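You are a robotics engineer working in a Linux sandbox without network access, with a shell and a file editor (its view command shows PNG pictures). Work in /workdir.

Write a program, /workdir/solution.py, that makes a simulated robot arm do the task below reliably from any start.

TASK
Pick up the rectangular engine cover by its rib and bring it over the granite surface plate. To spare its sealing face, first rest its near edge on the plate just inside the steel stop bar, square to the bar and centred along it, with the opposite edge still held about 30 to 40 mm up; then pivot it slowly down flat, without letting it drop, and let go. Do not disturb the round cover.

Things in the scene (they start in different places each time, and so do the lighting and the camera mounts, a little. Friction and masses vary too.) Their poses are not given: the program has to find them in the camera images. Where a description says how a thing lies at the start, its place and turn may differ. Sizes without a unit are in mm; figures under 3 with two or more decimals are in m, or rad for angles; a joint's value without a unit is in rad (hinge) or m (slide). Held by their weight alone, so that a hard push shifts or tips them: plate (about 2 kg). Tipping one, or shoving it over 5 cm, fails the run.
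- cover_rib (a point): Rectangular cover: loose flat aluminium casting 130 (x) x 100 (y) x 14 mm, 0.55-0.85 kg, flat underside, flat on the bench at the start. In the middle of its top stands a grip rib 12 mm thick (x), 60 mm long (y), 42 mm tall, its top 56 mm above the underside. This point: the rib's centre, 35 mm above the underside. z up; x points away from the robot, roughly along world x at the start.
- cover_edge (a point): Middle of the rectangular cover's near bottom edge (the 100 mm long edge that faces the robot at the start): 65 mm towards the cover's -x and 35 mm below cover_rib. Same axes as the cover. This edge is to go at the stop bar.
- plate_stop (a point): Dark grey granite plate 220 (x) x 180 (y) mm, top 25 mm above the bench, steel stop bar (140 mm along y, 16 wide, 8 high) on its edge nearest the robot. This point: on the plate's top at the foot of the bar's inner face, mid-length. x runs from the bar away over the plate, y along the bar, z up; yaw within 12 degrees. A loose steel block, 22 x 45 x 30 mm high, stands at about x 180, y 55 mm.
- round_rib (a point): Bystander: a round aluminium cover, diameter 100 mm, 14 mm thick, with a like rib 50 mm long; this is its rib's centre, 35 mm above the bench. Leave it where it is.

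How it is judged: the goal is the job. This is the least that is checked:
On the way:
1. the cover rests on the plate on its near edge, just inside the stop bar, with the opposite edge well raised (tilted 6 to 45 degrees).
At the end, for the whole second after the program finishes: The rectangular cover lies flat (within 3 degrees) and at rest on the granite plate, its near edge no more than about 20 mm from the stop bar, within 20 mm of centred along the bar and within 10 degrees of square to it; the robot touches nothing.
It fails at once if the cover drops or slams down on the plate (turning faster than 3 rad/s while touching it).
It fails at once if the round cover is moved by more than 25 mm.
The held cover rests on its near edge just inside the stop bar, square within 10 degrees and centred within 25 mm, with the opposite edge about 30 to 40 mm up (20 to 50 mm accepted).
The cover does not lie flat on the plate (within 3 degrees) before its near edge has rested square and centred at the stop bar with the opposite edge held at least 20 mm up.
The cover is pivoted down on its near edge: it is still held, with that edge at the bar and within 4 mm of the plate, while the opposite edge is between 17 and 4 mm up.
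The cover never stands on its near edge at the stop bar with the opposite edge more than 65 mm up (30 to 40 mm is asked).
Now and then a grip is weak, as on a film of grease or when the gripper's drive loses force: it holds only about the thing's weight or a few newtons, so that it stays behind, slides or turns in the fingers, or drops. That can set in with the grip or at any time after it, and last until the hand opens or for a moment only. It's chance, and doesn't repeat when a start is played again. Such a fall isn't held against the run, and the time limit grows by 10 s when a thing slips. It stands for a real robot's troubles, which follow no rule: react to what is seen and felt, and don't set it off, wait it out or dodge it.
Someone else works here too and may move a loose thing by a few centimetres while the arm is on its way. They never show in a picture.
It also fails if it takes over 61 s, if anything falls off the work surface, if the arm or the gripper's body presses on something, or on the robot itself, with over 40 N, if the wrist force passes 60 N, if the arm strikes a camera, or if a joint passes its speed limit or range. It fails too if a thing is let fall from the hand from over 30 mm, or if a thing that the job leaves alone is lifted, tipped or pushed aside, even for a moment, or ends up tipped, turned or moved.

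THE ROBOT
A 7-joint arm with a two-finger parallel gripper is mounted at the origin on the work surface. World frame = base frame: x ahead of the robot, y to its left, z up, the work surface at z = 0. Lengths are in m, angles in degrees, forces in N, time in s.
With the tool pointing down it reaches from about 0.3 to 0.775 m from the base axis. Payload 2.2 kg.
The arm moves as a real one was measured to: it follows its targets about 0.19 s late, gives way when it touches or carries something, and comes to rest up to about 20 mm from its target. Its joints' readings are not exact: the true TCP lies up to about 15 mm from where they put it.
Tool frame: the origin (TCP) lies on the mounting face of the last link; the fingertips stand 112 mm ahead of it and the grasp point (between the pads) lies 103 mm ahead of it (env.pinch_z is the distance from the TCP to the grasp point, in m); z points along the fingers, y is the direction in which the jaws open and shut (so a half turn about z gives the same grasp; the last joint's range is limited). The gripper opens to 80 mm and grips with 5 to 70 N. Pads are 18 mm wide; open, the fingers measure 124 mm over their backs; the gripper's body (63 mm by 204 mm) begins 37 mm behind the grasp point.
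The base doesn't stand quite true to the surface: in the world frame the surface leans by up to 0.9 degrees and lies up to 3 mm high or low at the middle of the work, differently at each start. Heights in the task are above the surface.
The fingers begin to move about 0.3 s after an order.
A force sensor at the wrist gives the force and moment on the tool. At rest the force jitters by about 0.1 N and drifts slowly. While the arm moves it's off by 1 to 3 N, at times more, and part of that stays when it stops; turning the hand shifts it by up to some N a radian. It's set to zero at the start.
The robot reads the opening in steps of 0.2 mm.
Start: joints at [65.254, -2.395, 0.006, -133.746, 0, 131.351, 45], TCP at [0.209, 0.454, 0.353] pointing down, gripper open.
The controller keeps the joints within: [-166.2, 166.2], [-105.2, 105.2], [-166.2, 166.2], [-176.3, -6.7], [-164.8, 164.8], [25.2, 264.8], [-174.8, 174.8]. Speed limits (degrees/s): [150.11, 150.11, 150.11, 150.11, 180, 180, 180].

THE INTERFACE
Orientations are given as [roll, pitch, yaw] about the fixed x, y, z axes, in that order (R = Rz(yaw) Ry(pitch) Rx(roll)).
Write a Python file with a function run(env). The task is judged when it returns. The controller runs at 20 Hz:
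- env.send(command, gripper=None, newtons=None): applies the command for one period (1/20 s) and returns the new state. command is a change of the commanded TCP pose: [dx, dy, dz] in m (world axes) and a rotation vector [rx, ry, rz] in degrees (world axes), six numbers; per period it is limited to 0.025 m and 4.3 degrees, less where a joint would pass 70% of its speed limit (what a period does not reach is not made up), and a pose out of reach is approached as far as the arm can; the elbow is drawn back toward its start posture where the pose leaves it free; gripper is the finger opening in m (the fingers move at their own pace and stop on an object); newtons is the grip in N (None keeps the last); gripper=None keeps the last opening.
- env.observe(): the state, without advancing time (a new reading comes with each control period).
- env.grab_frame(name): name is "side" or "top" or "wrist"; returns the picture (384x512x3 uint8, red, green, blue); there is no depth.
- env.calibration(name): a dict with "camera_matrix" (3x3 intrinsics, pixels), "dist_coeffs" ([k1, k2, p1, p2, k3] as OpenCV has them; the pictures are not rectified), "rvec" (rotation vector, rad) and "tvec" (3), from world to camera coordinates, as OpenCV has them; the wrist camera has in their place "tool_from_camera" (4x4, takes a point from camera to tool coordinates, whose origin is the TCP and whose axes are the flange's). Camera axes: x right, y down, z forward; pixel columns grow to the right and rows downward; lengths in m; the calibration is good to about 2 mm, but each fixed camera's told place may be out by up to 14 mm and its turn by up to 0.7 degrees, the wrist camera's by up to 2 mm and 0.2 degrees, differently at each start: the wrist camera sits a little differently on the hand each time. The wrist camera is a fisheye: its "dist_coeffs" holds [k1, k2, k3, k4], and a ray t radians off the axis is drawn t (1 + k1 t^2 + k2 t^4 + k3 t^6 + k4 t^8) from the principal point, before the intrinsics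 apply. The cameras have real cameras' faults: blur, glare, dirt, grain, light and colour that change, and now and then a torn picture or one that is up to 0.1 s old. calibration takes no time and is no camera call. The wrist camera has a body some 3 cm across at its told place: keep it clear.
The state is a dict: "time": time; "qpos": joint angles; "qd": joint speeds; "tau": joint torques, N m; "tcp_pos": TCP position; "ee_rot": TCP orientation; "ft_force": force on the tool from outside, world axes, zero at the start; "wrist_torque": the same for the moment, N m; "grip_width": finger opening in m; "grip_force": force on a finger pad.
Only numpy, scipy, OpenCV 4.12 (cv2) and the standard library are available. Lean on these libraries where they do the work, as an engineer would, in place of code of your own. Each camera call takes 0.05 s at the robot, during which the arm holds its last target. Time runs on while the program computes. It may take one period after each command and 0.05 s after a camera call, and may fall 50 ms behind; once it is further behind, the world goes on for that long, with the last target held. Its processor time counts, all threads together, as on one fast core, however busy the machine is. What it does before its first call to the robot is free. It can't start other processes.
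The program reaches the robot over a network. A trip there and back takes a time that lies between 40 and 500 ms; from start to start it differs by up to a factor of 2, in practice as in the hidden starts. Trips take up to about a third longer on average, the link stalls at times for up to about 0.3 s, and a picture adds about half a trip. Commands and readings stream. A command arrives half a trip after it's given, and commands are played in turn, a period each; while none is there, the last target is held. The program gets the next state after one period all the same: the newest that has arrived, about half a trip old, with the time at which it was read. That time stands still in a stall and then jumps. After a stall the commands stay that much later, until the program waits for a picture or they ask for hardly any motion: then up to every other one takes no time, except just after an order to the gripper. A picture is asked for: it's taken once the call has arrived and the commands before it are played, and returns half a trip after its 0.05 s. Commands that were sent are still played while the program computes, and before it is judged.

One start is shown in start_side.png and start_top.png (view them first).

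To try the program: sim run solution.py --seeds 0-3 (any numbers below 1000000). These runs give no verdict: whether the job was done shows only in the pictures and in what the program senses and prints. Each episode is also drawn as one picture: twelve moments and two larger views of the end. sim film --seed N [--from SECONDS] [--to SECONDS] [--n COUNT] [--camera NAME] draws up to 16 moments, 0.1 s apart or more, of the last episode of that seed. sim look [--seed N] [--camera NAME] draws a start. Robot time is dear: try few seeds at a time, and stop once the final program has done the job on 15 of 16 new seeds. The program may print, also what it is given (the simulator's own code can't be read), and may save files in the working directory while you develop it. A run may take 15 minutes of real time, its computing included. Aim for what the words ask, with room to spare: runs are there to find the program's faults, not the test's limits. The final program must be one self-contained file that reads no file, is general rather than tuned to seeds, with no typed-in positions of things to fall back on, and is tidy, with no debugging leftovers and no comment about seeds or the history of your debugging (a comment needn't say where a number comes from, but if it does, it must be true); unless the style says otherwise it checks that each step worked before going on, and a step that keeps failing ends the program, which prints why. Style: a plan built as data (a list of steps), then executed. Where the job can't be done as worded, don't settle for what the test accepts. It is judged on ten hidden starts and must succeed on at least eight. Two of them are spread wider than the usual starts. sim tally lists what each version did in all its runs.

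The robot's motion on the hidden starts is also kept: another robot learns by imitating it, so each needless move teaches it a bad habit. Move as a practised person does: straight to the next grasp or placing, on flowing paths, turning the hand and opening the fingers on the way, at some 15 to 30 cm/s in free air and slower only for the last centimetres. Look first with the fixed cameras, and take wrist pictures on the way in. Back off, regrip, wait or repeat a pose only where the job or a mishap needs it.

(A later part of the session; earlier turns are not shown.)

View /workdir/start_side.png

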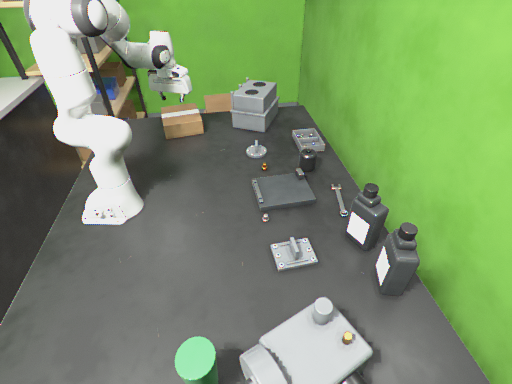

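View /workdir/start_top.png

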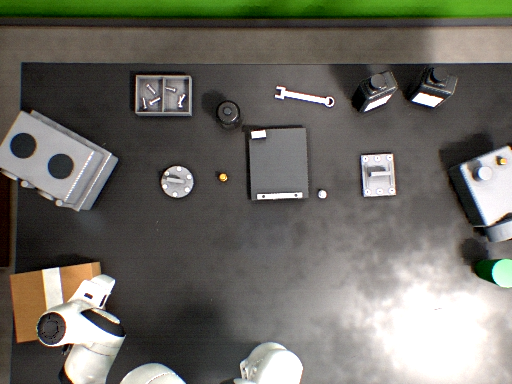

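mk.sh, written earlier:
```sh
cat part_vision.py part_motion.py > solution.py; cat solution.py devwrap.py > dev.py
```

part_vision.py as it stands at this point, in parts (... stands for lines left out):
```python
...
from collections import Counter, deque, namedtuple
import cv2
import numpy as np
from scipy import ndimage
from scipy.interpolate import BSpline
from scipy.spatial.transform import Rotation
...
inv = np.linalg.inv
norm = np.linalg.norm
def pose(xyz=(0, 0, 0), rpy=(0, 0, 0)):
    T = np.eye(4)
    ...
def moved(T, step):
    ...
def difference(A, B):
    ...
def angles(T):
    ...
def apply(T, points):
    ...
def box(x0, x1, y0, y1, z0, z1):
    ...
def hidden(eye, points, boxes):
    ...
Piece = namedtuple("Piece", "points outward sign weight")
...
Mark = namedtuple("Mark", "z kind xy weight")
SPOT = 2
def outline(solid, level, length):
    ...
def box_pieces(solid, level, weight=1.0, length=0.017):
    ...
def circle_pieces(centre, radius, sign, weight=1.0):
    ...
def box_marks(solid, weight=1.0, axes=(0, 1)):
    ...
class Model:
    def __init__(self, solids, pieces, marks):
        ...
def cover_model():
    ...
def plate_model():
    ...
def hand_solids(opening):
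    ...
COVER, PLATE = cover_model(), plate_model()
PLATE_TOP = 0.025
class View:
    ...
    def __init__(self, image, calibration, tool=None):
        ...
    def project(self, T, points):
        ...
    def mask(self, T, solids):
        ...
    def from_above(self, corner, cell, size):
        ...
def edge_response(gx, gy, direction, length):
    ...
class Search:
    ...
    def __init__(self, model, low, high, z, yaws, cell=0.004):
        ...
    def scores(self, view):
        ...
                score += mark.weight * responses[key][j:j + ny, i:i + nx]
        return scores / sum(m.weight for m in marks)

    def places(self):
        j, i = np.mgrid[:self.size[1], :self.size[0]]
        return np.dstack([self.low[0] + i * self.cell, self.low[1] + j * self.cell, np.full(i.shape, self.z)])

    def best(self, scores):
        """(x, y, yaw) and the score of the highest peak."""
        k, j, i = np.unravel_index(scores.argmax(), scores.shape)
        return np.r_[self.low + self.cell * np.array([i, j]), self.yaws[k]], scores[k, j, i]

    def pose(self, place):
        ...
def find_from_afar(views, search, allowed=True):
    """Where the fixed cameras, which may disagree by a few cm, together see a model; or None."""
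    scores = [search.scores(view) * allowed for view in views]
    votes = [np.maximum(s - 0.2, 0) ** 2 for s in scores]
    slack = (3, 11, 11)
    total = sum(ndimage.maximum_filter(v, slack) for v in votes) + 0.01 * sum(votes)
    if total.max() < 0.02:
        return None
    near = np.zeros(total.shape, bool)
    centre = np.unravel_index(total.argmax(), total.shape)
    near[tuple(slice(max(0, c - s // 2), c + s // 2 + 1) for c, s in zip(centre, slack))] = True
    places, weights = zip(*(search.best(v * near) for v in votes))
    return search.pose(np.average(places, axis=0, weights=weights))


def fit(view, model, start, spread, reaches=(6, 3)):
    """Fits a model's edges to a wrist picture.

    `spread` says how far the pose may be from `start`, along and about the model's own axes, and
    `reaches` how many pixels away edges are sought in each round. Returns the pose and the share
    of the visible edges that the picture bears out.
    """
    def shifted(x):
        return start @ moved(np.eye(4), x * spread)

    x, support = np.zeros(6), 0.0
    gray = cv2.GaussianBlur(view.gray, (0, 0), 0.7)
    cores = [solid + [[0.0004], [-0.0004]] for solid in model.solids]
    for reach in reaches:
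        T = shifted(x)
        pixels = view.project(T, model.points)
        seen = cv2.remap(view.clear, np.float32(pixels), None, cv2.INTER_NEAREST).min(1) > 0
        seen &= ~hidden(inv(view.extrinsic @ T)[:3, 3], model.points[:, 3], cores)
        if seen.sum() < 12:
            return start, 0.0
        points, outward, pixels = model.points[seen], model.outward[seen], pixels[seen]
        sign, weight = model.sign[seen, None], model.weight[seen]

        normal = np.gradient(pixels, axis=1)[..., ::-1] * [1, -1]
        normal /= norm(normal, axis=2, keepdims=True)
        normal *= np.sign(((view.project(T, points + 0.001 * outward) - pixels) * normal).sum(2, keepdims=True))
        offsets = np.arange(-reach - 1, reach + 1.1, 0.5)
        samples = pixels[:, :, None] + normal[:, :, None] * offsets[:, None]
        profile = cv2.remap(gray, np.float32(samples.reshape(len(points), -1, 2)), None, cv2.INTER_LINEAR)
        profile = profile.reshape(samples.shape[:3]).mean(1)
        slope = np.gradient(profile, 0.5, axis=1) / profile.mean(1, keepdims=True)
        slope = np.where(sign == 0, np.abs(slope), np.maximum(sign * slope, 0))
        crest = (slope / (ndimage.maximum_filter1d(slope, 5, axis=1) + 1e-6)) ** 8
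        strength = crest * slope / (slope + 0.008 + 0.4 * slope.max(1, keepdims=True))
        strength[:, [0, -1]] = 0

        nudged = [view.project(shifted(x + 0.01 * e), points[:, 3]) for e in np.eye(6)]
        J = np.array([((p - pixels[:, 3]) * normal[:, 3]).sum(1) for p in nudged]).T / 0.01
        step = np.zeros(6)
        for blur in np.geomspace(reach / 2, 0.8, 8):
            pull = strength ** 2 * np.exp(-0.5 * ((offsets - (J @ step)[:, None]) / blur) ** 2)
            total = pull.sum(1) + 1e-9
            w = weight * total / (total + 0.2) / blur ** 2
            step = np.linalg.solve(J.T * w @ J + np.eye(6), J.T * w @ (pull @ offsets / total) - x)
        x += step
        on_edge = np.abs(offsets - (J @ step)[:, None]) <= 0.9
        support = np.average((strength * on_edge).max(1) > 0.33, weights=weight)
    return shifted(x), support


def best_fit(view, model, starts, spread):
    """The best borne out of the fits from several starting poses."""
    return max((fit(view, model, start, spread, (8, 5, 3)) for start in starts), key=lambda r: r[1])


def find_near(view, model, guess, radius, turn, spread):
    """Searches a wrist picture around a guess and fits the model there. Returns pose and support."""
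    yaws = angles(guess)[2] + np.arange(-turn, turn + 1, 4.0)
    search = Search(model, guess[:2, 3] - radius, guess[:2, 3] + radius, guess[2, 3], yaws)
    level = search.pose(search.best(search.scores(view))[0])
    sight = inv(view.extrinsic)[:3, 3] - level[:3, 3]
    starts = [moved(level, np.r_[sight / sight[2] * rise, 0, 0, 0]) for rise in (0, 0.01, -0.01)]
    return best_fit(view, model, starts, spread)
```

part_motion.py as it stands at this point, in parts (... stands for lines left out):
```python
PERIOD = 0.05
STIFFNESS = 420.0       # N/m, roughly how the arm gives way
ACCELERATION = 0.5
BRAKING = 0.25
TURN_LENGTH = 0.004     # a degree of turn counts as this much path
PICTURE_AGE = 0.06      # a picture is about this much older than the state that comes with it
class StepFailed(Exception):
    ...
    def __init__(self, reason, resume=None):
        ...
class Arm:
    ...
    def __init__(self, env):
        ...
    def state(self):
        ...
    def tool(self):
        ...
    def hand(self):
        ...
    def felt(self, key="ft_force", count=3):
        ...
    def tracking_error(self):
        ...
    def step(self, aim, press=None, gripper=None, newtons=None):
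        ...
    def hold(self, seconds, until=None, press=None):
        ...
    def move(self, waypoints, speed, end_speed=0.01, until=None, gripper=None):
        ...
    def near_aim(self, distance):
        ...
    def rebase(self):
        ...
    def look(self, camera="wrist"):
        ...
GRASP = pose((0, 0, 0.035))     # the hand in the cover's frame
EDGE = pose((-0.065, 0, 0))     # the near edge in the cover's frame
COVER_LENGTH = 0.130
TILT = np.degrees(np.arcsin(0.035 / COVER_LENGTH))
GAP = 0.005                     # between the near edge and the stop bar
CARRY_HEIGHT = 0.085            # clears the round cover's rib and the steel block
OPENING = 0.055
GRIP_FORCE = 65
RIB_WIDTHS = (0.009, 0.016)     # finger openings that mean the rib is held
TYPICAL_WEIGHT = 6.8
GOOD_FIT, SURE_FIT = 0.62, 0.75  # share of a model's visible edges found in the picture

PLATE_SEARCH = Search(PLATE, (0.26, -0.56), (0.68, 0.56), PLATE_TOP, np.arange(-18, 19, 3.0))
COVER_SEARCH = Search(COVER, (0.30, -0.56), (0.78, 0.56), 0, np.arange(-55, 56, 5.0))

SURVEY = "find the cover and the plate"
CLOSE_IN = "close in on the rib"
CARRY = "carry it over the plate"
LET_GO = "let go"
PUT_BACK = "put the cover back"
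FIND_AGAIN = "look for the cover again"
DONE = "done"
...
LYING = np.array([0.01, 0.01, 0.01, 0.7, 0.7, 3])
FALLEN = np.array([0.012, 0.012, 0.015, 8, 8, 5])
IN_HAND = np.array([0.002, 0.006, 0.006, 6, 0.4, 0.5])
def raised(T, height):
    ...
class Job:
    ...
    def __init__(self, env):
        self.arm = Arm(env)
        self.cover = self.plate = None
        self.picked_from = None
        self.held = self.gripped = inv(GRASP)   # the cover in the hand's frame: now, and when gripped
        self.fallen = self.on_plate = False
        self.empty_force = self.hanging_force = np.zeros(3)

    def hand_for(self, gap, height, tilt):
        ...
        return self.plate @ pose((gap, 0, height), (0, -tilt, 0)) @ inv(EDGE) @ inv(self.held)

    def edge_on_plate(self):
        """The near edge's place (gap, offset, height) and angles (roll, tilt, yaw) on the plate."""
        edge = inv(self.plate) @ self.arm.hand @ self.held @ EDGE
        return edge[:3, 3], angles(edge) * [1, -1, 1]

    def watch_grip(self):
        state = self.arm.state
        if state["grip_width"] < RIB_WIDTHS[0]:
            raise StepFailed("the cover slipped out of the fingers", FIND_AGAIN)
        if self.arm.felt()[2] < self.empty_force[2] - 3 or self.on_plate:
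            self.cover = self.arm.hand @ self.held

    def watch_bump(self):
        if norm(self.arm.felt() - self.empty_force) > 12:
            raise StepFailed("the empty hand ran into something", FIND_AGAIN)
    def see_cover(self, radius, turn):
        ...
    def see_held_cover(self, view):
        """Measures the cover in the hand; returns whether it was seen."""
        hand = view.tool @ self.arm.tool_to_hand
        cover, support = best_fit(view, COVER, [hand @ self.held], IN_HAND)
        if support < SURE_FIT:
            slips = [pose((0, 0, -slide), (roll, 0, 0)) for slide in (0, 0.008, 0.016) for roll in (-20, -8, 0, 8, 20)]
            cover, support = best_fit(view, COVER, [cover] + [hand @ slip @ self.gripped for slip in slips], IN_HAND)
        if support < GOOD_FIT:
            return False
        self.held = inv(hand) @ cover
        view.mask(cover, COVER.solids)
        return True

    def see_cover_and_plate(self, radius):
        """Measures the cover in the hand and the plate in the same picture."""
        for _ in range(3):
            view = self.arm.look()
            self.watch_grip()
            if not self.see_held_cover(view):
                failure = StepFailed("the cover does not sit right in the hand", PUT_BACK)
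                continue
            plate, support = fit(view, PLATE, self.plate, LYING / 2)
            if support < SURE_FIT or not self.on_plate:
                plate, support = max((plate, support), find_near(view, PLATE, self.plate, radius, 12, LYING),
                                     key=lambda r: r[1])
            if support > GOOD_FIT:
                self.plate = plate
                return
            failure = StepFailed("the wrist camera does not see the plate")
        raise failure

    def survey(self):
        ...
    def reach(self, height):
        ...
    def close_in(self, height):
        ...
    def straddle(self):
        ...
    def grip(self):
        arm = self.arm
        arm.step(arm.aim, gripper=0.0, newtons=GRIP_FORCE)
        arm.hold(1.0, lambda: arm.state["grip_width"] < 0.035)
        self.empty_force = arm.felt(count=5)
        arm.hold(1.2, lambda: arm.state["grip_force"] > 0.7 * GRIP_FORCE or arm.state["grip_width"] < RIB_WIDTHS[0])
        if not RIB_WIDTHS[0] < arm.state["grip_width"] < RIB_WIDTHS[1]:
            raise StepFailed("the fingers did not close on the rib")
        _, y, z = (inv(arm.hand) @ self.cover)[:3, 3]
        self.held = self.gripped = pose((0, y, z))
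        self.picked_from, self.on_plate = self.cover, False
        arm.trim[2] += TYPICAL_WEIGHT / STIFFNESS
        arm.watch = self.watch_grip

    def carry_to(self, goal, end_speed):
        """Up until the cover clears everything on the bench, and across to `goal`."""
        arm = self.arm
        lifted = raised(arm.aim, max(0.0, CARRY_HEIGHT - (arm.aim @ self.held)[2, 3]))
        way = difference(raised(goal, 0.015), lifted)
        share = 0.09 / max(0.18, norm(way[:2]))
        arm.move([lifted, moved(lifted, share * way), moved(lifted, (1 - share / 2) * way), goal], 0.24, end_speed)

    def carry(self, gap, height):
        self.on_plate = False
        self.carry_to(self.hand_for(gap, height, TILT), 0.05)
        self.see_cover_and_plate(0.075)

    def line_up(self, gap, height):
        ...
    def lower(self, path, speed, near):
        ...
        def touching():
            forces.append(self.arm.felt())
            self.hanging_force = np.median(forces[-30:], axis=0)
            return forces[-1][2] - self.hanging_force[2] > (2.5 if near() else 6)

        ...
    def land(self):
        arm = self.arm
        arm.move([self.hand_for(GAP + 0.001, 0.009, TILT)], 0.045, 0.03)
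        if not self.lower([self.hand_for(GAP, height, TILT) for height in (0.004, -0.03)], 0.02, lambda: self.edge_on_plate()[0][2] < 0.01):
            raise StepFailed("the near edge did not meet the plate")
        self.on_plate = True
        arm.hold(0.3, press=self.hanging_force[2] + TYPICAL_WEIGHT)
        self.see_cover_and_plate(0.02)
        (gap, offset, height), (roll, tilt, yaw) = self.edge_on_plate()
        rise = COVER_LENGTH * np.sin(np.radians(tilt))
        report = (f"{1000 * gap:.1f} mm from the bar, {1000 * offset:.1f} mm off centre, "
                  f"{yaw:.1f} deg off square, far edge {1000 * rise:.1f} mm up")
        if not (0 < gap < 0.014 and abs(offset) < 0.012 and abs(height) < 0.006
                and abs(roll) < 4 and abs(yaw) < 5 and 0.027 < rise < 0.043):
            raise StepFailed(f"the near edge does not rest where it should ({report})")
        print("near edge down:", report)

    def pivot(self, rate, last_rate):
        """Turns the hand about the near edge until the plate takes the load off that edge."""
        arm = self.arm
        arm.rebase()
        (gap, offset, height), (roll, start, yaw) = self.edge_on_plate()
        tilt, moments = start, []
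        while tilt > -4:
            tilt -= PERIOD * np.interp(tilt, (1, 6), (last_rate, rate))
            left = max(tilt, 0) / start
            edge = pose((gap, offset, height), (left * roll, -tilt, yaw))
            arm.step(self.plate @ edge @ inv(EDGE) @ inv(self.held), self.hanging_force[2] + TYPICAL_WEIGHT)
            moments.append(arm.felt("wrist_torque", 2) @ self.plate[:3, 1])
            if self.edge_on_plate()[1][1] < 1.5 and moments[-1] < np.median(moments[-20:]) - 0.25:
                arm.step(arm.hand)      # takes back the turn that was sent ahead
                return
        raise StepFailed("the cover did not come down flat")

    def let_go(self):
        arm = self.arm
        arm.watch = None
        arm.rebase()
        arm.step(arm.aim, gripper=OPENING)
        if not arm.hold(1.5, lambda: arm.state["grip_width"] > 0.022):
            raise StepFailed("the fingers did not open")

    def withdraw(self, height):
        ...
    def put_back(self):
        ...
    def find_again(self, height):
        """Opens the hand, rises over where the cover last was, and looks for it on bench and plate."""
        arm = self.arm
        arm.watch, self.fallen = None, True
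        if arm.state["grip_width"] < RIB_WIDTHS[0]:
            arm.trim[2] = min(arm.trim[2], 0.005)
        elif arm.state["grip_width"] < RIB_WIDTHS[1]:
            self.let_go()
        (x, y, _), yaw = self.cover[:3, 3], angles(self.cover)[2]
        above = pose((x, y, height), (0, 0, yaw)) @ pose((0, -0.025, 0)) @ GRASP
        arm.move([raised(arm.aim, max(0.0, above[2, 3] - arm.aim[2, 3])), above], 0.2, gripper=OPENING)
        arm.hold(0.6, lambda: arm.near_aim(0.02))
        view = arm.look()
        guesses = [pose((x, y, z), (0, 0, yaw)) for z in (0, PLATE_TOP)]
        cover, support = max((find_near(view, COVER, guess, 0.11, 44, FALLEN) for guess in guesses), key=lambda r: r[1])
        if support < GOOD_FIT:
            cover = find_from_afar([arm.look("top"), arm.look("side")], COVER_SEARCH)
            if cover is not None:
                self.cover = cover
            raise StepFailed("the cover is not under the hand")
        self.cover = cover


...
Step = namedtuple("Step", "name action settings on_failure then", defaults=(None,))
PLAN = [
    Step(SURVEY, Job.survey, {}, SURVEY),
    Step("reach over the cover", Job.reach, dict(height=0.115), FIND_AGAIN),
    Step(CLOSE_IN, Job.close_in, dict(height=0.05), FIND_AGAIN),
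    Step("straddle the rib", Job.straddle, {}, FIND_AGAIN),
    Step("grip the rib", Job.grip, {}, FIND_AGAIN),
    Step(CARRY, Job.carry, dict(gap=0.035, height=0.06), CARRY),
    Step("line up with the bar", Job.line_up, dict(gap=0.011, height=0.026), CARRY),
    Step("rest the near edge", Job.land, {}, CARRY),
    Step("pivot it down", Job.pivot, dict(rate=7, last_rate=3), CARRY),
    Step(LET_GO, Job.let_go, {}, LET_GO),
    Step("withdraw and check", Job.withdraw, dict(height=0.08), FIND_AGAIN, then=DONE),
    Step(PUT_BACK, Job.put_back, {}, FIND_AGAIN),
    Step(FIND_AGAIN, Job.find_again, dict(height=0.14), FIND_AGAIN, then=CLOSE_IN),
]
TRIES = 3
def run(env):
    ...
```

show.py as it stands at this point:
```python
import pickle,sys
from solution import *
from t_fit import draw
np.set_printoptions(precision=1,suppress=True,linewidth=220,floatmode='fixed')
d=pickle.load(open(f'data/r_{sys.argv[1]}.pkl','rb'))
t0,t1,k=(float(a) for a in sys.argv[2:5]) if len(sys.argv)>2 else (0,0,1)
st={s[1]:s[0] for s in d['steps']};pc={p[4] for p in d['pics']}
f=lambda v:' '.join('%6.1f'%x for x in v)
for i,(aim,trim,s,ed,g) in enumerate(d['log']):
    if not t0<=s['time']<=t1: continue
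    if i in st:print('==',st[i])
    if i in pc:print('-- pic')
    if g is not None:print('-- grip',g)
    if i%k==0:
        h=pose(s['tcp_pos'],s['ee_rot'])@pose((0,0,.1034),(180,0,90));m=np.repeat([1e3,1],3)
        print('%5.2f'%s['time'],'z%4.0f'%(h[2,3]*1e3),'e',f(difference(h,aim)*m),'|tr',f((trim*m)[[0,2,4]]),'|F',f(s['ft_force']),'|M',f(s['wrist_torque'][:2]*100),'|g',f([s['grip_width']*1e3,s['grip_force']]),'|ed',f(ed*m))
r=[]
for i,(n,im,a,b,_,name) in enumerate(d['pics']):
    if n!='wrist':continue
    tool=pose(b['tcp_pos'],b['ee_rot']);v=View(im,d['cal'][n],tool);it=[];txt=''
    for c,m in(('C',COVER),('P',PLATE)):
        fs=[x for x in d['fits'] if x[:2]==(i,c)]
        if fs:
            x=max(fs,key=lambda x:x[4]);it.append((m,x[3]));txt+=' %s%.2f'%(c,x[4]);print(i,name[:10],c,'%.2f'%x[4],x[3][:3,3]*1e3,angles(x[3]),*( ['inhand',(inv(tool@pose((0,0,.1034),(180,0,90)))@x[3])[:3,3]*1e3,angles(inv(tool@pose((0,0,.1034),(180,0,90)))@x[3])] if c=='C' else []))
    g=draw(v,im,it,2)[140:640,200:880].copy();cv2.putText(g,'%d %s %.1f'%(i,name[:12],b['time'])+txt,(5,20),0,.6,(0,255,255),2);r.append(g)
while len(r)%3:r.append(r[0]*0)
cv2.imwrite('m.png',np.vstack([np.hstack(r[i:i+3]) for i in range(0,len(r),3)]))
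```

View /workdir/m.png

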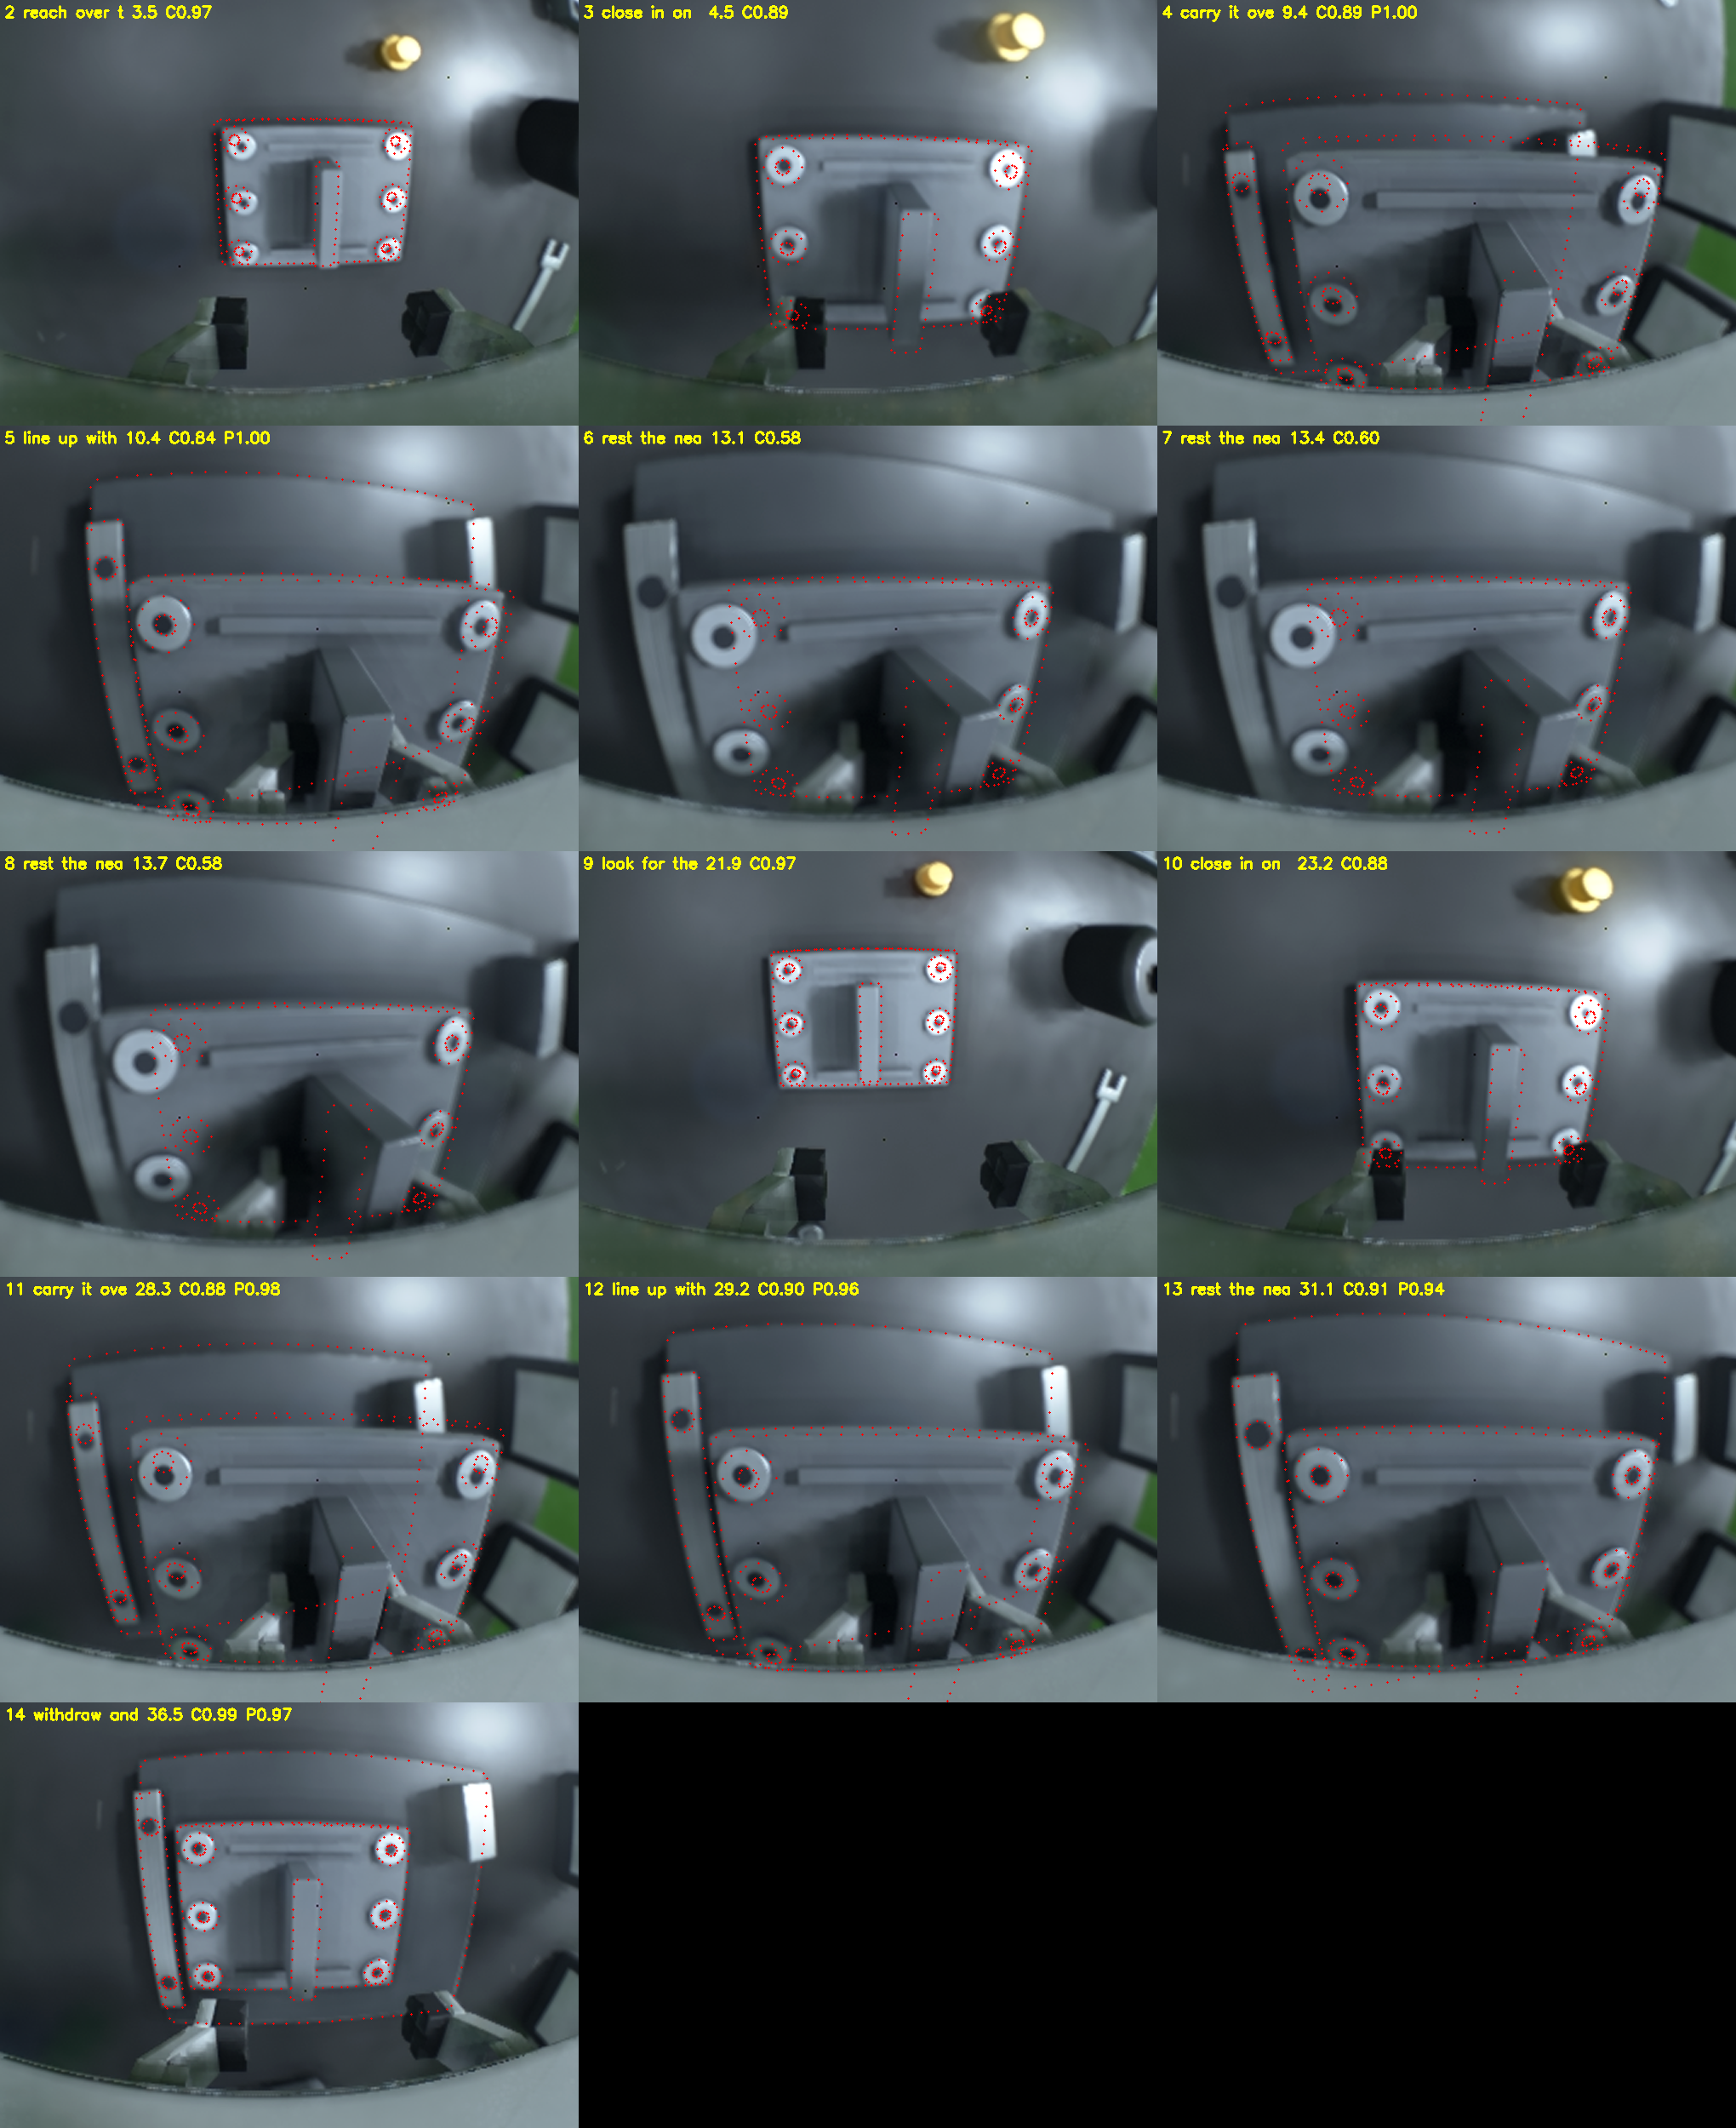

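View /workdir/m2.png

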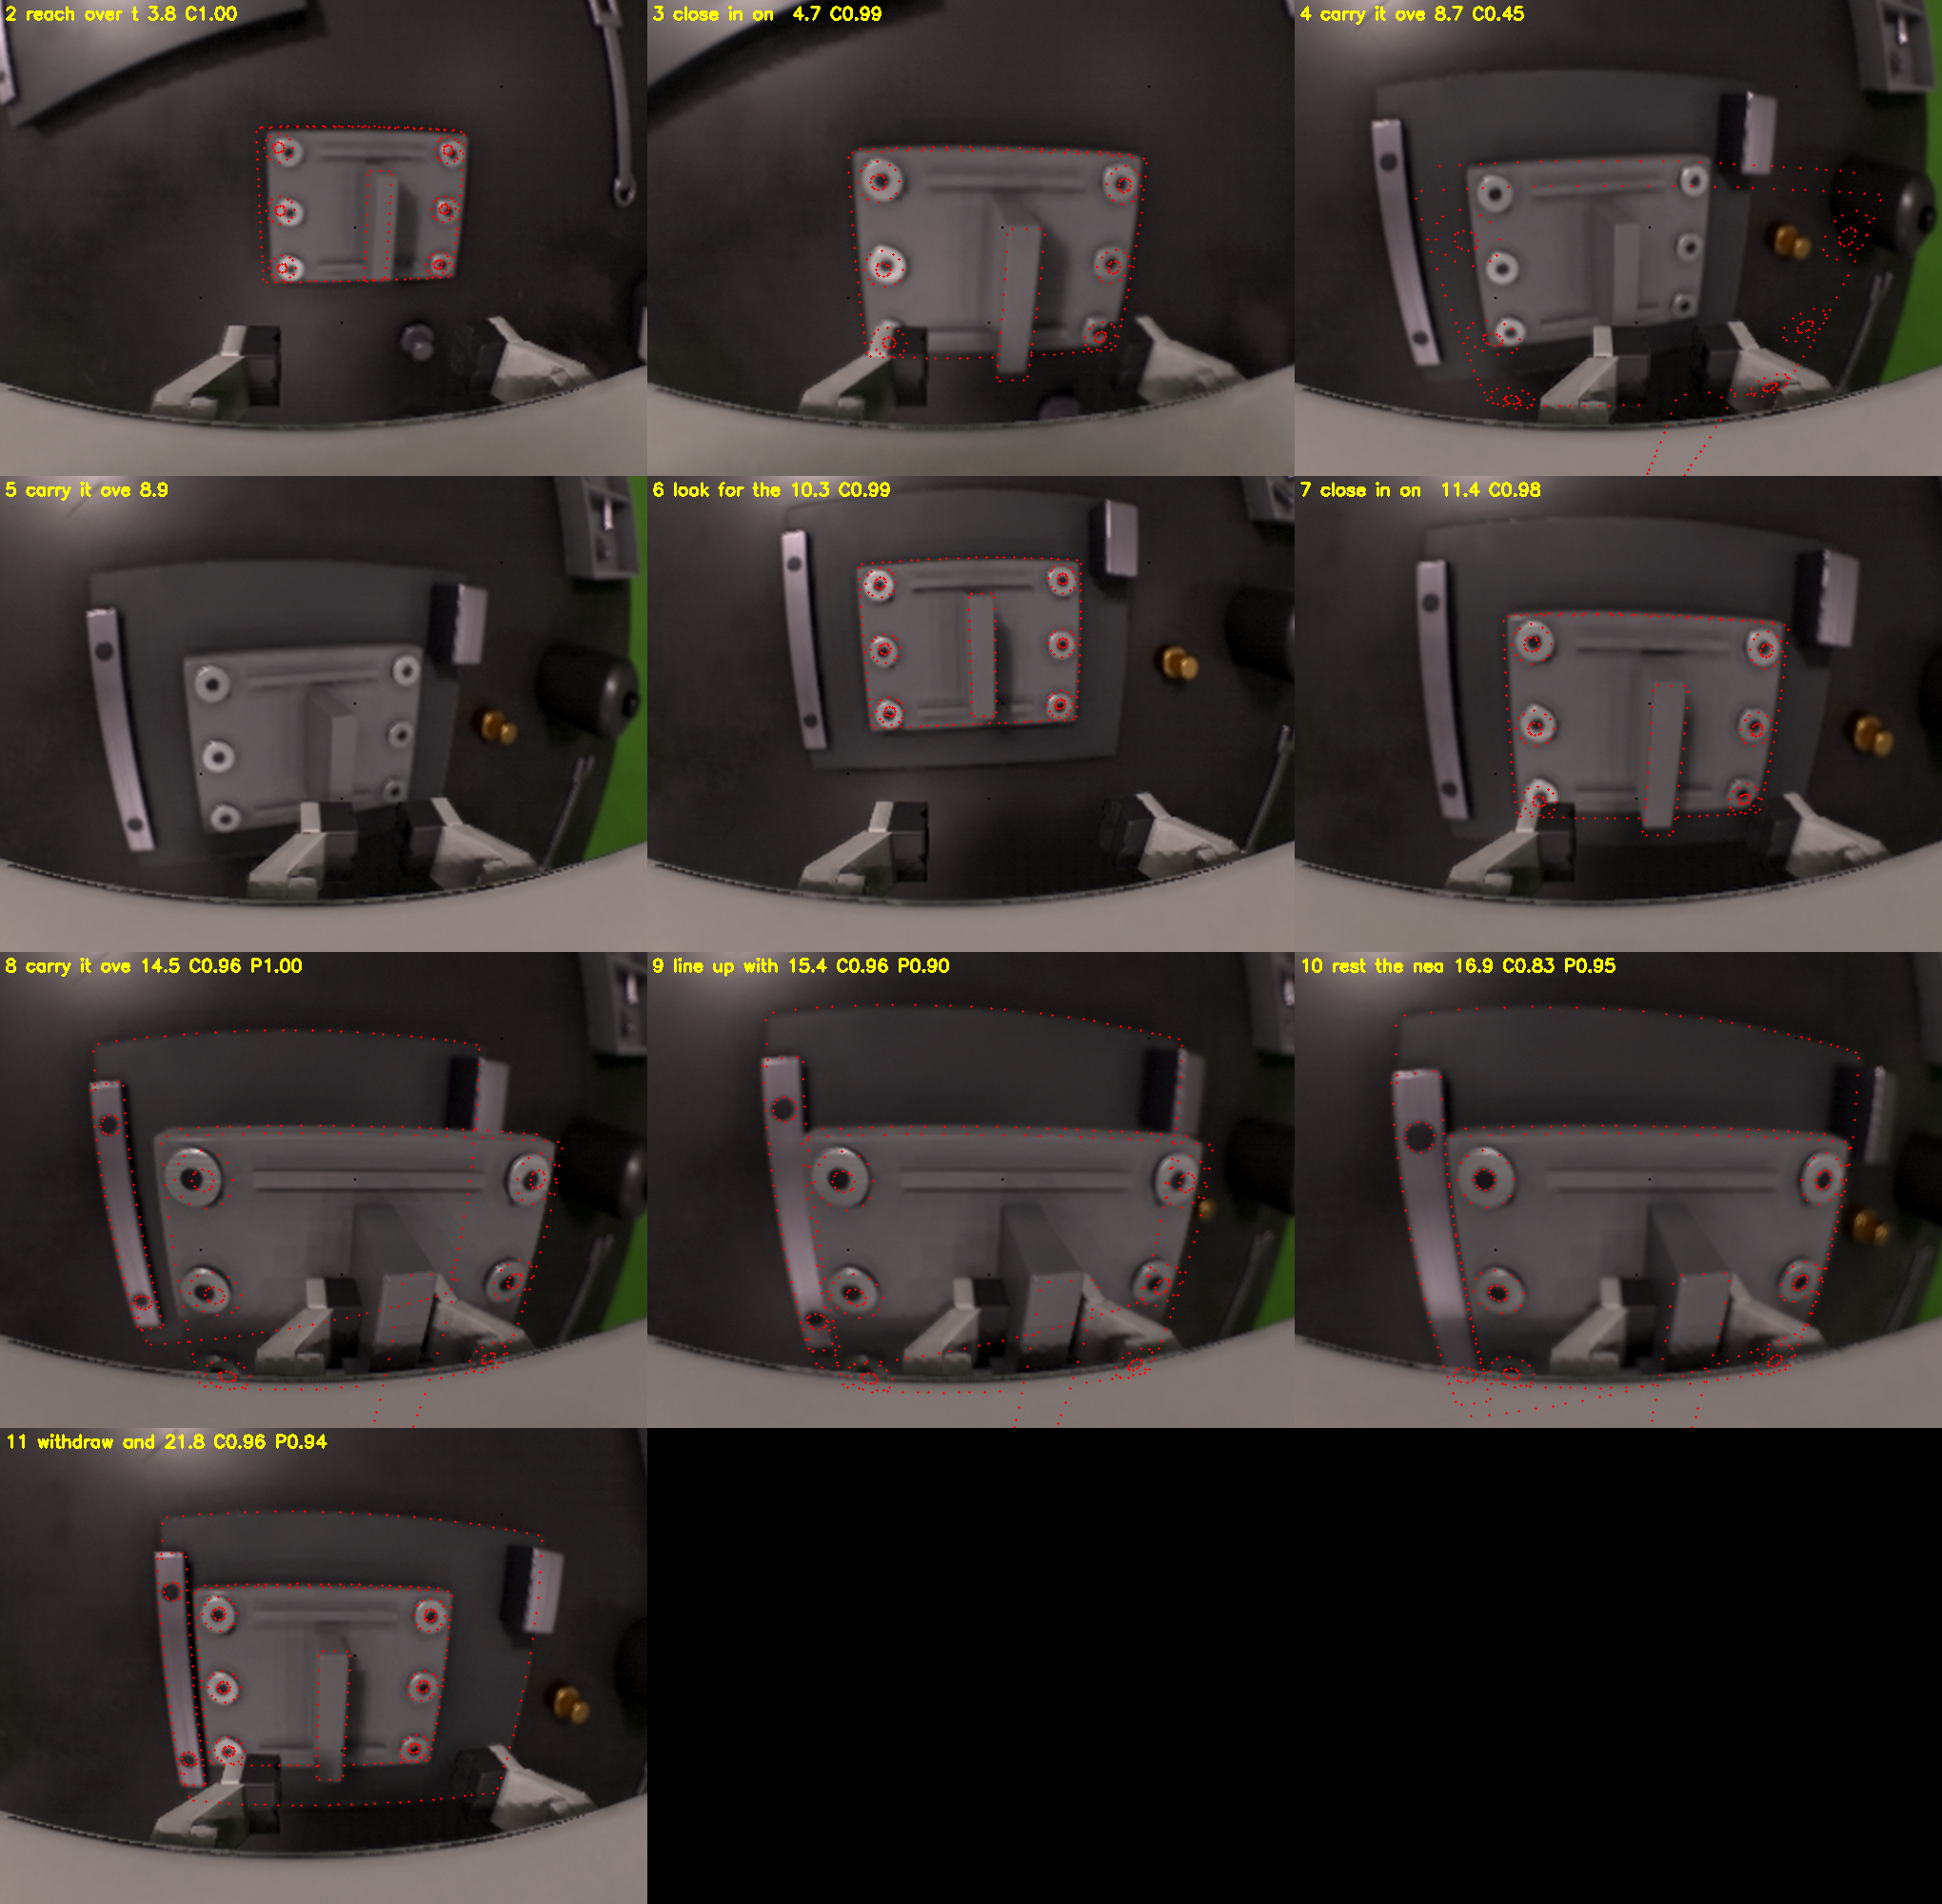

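```bash
cd /workdir; python3 - <<'E'
s=open('part_vision.py').read()
a=s.index('def find_near')
s=s[:a]+'''def find_near(view, model, guess, radius, turn, spread):
    """Searches a wrist picture around a guess and fits the model there. Returns pose and support."""
    roll, pitch, yaw = angles(guess)
    yaws = yaw + np.arange(-turn, turn + 1, 4.0)
    search = Search(model, guess[:2, 3] - radius, guess[:2, 3] + radius, guess[2, 3], yaws)
    found = search.pose(search.best(search.scores(view))[0]) @ pose(rpy=(roll, pitch, 0))
    sight = inv(view.extrinsic)[:3, 3] - found[:3, 3]
    starts = [pose(sight / sight[2] * rise) @ found for rise in (0, 0.01, -0.01)]
    return best_fit(view, model, [guess] + starts, spread)
'''
s=s.replace('''    return max((fit(view, model, start, spread, (8, 5, 3)) for start in starts), key=lambda r: r[1])''','''    return best(fit(view, model, start, spread) for start in starts)''').replace("reaches=(6, 3)","reaches=(8, 5, 3)")
s=s.replace('''def best_fit(view, model, starts, spread):
    """The best borne out of the fits from several starting poses."""
''','''def best(fits):
    return max(fits, key=lambda result: result[1])


def best_fit(view, model, starts, spread):
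''').replace("    def best(self, scores):","    def peak(self, scores):").replace("search.best(","search.peak(")
open('part_vision.py','w').write(s)

s=open('part_motion.py').read()
def rep(a,b):
    global s
    assert s.count(a)==1,a
    s=s.replace(a,b)
rep('''        self.fallen = self.on_plate = False
''','''        self.fallen = self.on_plate = self.gave_way = False
        self.rib_width = self.empty_trim = 0.0
''')
rep('''    def watch_grip(self):
        state = self.arm.state
        if state["grip_width"] < RIB_WIDTHS[0]:
            raise StepFailed("the cover slipped out of the fingers", FIND_AGAIN)
''','''    def pried(self):
        """By how much the rib has turned between the pads, going by how far it forces them apart."""
        return np.degrees((self.arm.state["grip_width"] - self.rib_width) / PAD_LENGTH)

    def watch_grip(self):
        if self.arm.state["grip_width"] < RIB_WIDTHS[0]:
            raise StepFailed("the cover slipped out of the fingers", FIND_AGAIN)
        self.gave_way |= self.on_plate and self.pried() > 4
''')
rep("TYPICAL_WEIGHT = 6.8\n","PAD_LENGTH = 0.018\nTYPICAL_WEIGHT = 6.8\n")
rep('''        cover, support = best_fit(view, COVER, [hand @ self.held], IN_HAND)
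''','''        cover, support = fit(view, COVER, hand @ self.held, IN_HAND)
''')
rep('''        if support < GOOD_FIT:
            return False
''','''        as_expected = norm(difference(cover, hand @ self.held) / np.repeat([0.006, 3], 3)) < 1
        if support < (POOR_FIT if as_expected else SURE_FIT):
            return False
''')
rep("GOOD_FIT, SURE_FIT = 0.62, 0.75","POOR_FIT, GOOD_FIT, SURE_FIT = 0.45, 0.62, 0.7")
rep('''            plate, support = fit(view, PLATE, self.plate, LYING / 2)
            if support < SURE_FIT or not self.on_plate:
                plate, support = max((plate, support), find_near(view, PLATE, self.plate, radius, 12, LYING),
                                     key=lambda r: r[1])
''','''            if self.on_plate:
                plate, support = fit(view, PLATE, self.plate, LYING / 2)
            else:
                plate, support = find_near(view, PLATE, self.plate, radius, 12, LYING)
''')
rep("see_cover_and_plate(self, radius):","see_cover_and_plate(self, radius=None):")
rep('''        self.picked_from, self.on_plate = self.cover, False
        arm.trim[2] += TYPICAL_WEIGHT / STIFFNESS
''','''        self.picked_from, self.rib_width, self.empty_trim = self.cover, arm.state["grip_width"], arm.trim[2]
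''')
rep('''        arm = self.arm
        lifted = raised(''','''        arm = self.arm
        self.on_plate = self.gave_way = False
        arm.trim[2] = self.empty_trim + TYPICAL_WEIGHT / STIFFNESS
        lifted = raised(''')
rep('''        self.on_plate = False
        self.carry_to(self.hand_for''','''        self.carry_to(self.hand_for''')
rep('''        self.on_plate = False
        spot =''','''        spot =''')
rep('''            return forces[-1][2] - self.hanging_force[2] > (2.5 if near() else 6)
''','''            eased = forces[-1][2] - self.hanging_force[2]
            return eased > 6 or (near() and (eased > 2.5 or self.pried() > 4))
''')
rep('''        self.see_cover_and_plate(0.02)
''','''        if self.gave_way:
            return      # the pivot eases it down, and it is then laid anew
        self.see_cover_and_plate()
''')
rep('''            if self.edge_on_plate()[1][1] < 1.5 and moments''','''            measured = self.edge_on_plate()[1][1]
            if self.gave_way and measured - self.pried() < 0:
                raise StepFailed("the grip gave way and the cover sank down by itself", FIND_AGAIN)
            if measured < 1.5 and moments''')
rep('''            arm.trim[2] = min(arm.trim[2], 0.005)
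        elif arm.state["grip_width"] < RIB_WIDTHS[1]:
''','''            arm.trim[2] = self.empty_trim
        elif arm.state["grip_width"] < CLEAR_OF_RIB:
''')
rep('arm.state["grip_width"] > 0.022','arm.state["grip_width"] > CLEAR_OF_RIB')
rep("PAD_LENGTH = 0.018\n","CLEAR_OF_RIB = 0.023\nPAD_LENGTH = 0.018\n")
rep('''        guesses = [pose((x, y, z), (0, 0, yaw)) for z in (0, PLATE_TOP)]
        cover, support = max((find_near(view, COVER, guess, 0.11, 44, FALLEN) for guess in guesses), key=lambda r: r[1])
''','''        cover, support = best(find_near(view, COVER, pose((x, y, z), (0, 0, yaw)), 0.11, 44, FALLEN)
                              for z in (0, PLATE_TOP / 2, PLATE_TOP))
        propped = [cover @ pose(rpy=(roll, pitch, 0)) for roll in (0, -14, 14) for pitch in (0, -12, 12)]
        cover, support = best_fit(view, COVER, propped, FALLEN)
''')
open('part_motion.py','w').write(s)
s=open('show.py').read()
s=s.replace("tool=pose(b['tcp_pos'],b['ee_rot']);v=","tool=next((x[5] for x in d['fits'] if x[0]==i),pose(b['tcp_pos'],b['ee_rot']));v=")
open('show.py','w').write(s)
E
cat > inj.sh <<'E'
(cat dev.py; echo "PHASE,AT,MODE='$1',$2,'$3'"; cat inject.py) > inj.py; sim run inj.py --seeds $4
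E
sh mk.sh; sh inj.sh rest 0 weak 7; sh inj.sh pivot 8 weak 8; sh inj.sh carry 19 drop 5; sh inj.sh carry 42 drop 10
```

```text
seed 7: ran (31.7 s, 0.35 s of it while the program computed)
  peaks (forces smoothed over 0.04 s; joint_speed as a share of its limit): {'wrist_N': 8.41, 'joint_speed': 0.28}
  printed:
    15.2 s, pivot it down: the grip gave way and the cover sank down by itself
    near edge down: 3.4 mm from the bar, 1.7 mm off centre, 0.1 deg off square, far edge 34.9 mm up
    done: 3.6 mm from the bar, 2.9 mm off centre, -0.3 deg off square
    data/r_190300.pkl trip 0.27 2C:0.96 3C:0.85 4C:0.88 4P:1.00 5C:0.84 5P:1.00 6C:0.99 7C:0.98 8C:0.92 8P:0.95 9C:0.88 9P:0.98 10C:0.83 10P:0.94 11C:0.98 11P:0.94
    find@0.0 reach@0.4 close@3.5 straddle@4.5 grip@5.4 carry@6.3 line@9.4 rest@10.4 pivot@12.3 look@15.2 close@17.9 straddle@19.2 grip@20.1 carry@21.1 line@22.5 rest@23.5 pivot@25.3 let@28.2 withdraw@28.9
seed 7 drawn, picture: /workdir/pics/film_39_7.png
1 run
seed 8: ran (34.1 s, 0.65 s of it while the program computed)
  peaks (forces smoothed over 0.04 s; joint_speed as a share of its limit): {'wrist_N': 8.78, 'joint_speed': 0.34}; upsets: ['cover was moved 16 mm at 2.1 s']
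  printed:
    6.2 s, carry it over the plate: the cover slipped out of the fingers
    near edge down: 6.2 mm from the bar, -2.0 mm off centre, -0.1 deg off square, far edge 36.1 mm up
    18.5 s, pivot it down: the grip gave way and the cover sank down by itself
    near edge down: 4.3 mm from the bar, 1.6 mm off centre, -0.9 deg off square, far edge 35.6 mm up
    done: 6.4 mm from the bar, 4.0 mm off centre, -0.7 deg off square
    data/r_477273.pkl trip 0.18 2C:0.95 3C:0.92 4C:0.99 5C:0.97 6C:0.81 6P:0.86 7C:0.74 7P:0.90 8C:0.74 8P:0.83 9C:0.96 10C:0.97 11C:0.75 11P:0.84 12C:0.72 12P:0.87 13C:0.71 13P:0.94 14C:0.85 14P:0.91
    find@0.0 reach@0.3 close@2.8 straddle@3.8 grip@4.7 carry@5.6 look@6.2 close@7.3 straddle@8.6 grip@9.6 carry@10.4 line@13.2 rest@14.1 pivot@15.9 look@18.5 close@20.8 straddle@21.9 grip@22.8 carry@23.7 line@24.9 rest@25.8 pivot@27.8 let@30.9 withdraw@31.5
seed 8 drawn, picture: /workdir/pics/film_40_8.png
1 run
seed 5: ran (23.98 s, 0.33 s of it while the program computed)
  peaks (forces smoothed over 0.04 s; joint_speed as a share of its limit): {'wrist_N': 9.1, 'joint_speed': 0.29}
  printed:
    8.4 s, carry it over the plate: the cover slipped out of the fingers
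    near edge down: 7.5 mm from the bar, 1.1 mm off centre, -0.2 deg off square, far edge 36.4 mm up
    done: 9.9 mm from the bar, 2.7 mm off centre, 0.1 deg off square
    data/r_104918.pkl trip 0.21 2C:1.00 3C:0.99 4C:0.96 5C:0.97 6C:0.94 6P:0.95 7C:0.95 7P:0.94 8C:0.92 8P:0.92 9C:0.98 9P:0.97
    find@0.0 reach@0.5 close@3.8 straddle@4.8 grip@5.6 carry@6.5 look@8.4 close@10.2 straddle@11.5 grip@12.5 carry@13.4 line@15.2 rest@16.0 pivot@17.6 let@20.7 withdraw@21.3
seed 5 drawn, picture: /workdir/pics/film_41_5.png
1 run
seed 10: ran (25.92 s, 0.48 s of it while the program computed)
  peaks (forces smoothed over 0.04 s; joint_speed as a share of its limit): {'wrist_N': 7.82, 'joint_speed': 0.35}
  printed:
    10.3 s, carry it over the plate: the cover slipped out of the fingers
    near edge down: 7.3 mm from the bar, -1.7 mm off centre, -0.4 deg off square, far edge 35.9 mm up
    done: 8.7 mm from the bar, -0.7 mm off centre, -0.7 deg off square
    data/r_327407.pkl trip 0.27 2C:0.96 3C:0.99 4C:0.48 6C:1.00 7C:0.99 8C:0.97 8P:1.00 9C:0.95 9P:0.97 10C:0.90 10P:0.94 11C:0.98 11P:0.97
    find@0.0 reach@0.4 close@3.5 straddle@4.5 grip@5.7 carry@6.9 look@10.3 close@11.8 straddle@13.1 grip@14.1 carry@15.1 line@16.5 rest@17.5 pivot@19.3 let@22.5 withdraw@23.2
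seed 10 drawn, picture: /workdir/pics/film_42_10.png
1 run
```

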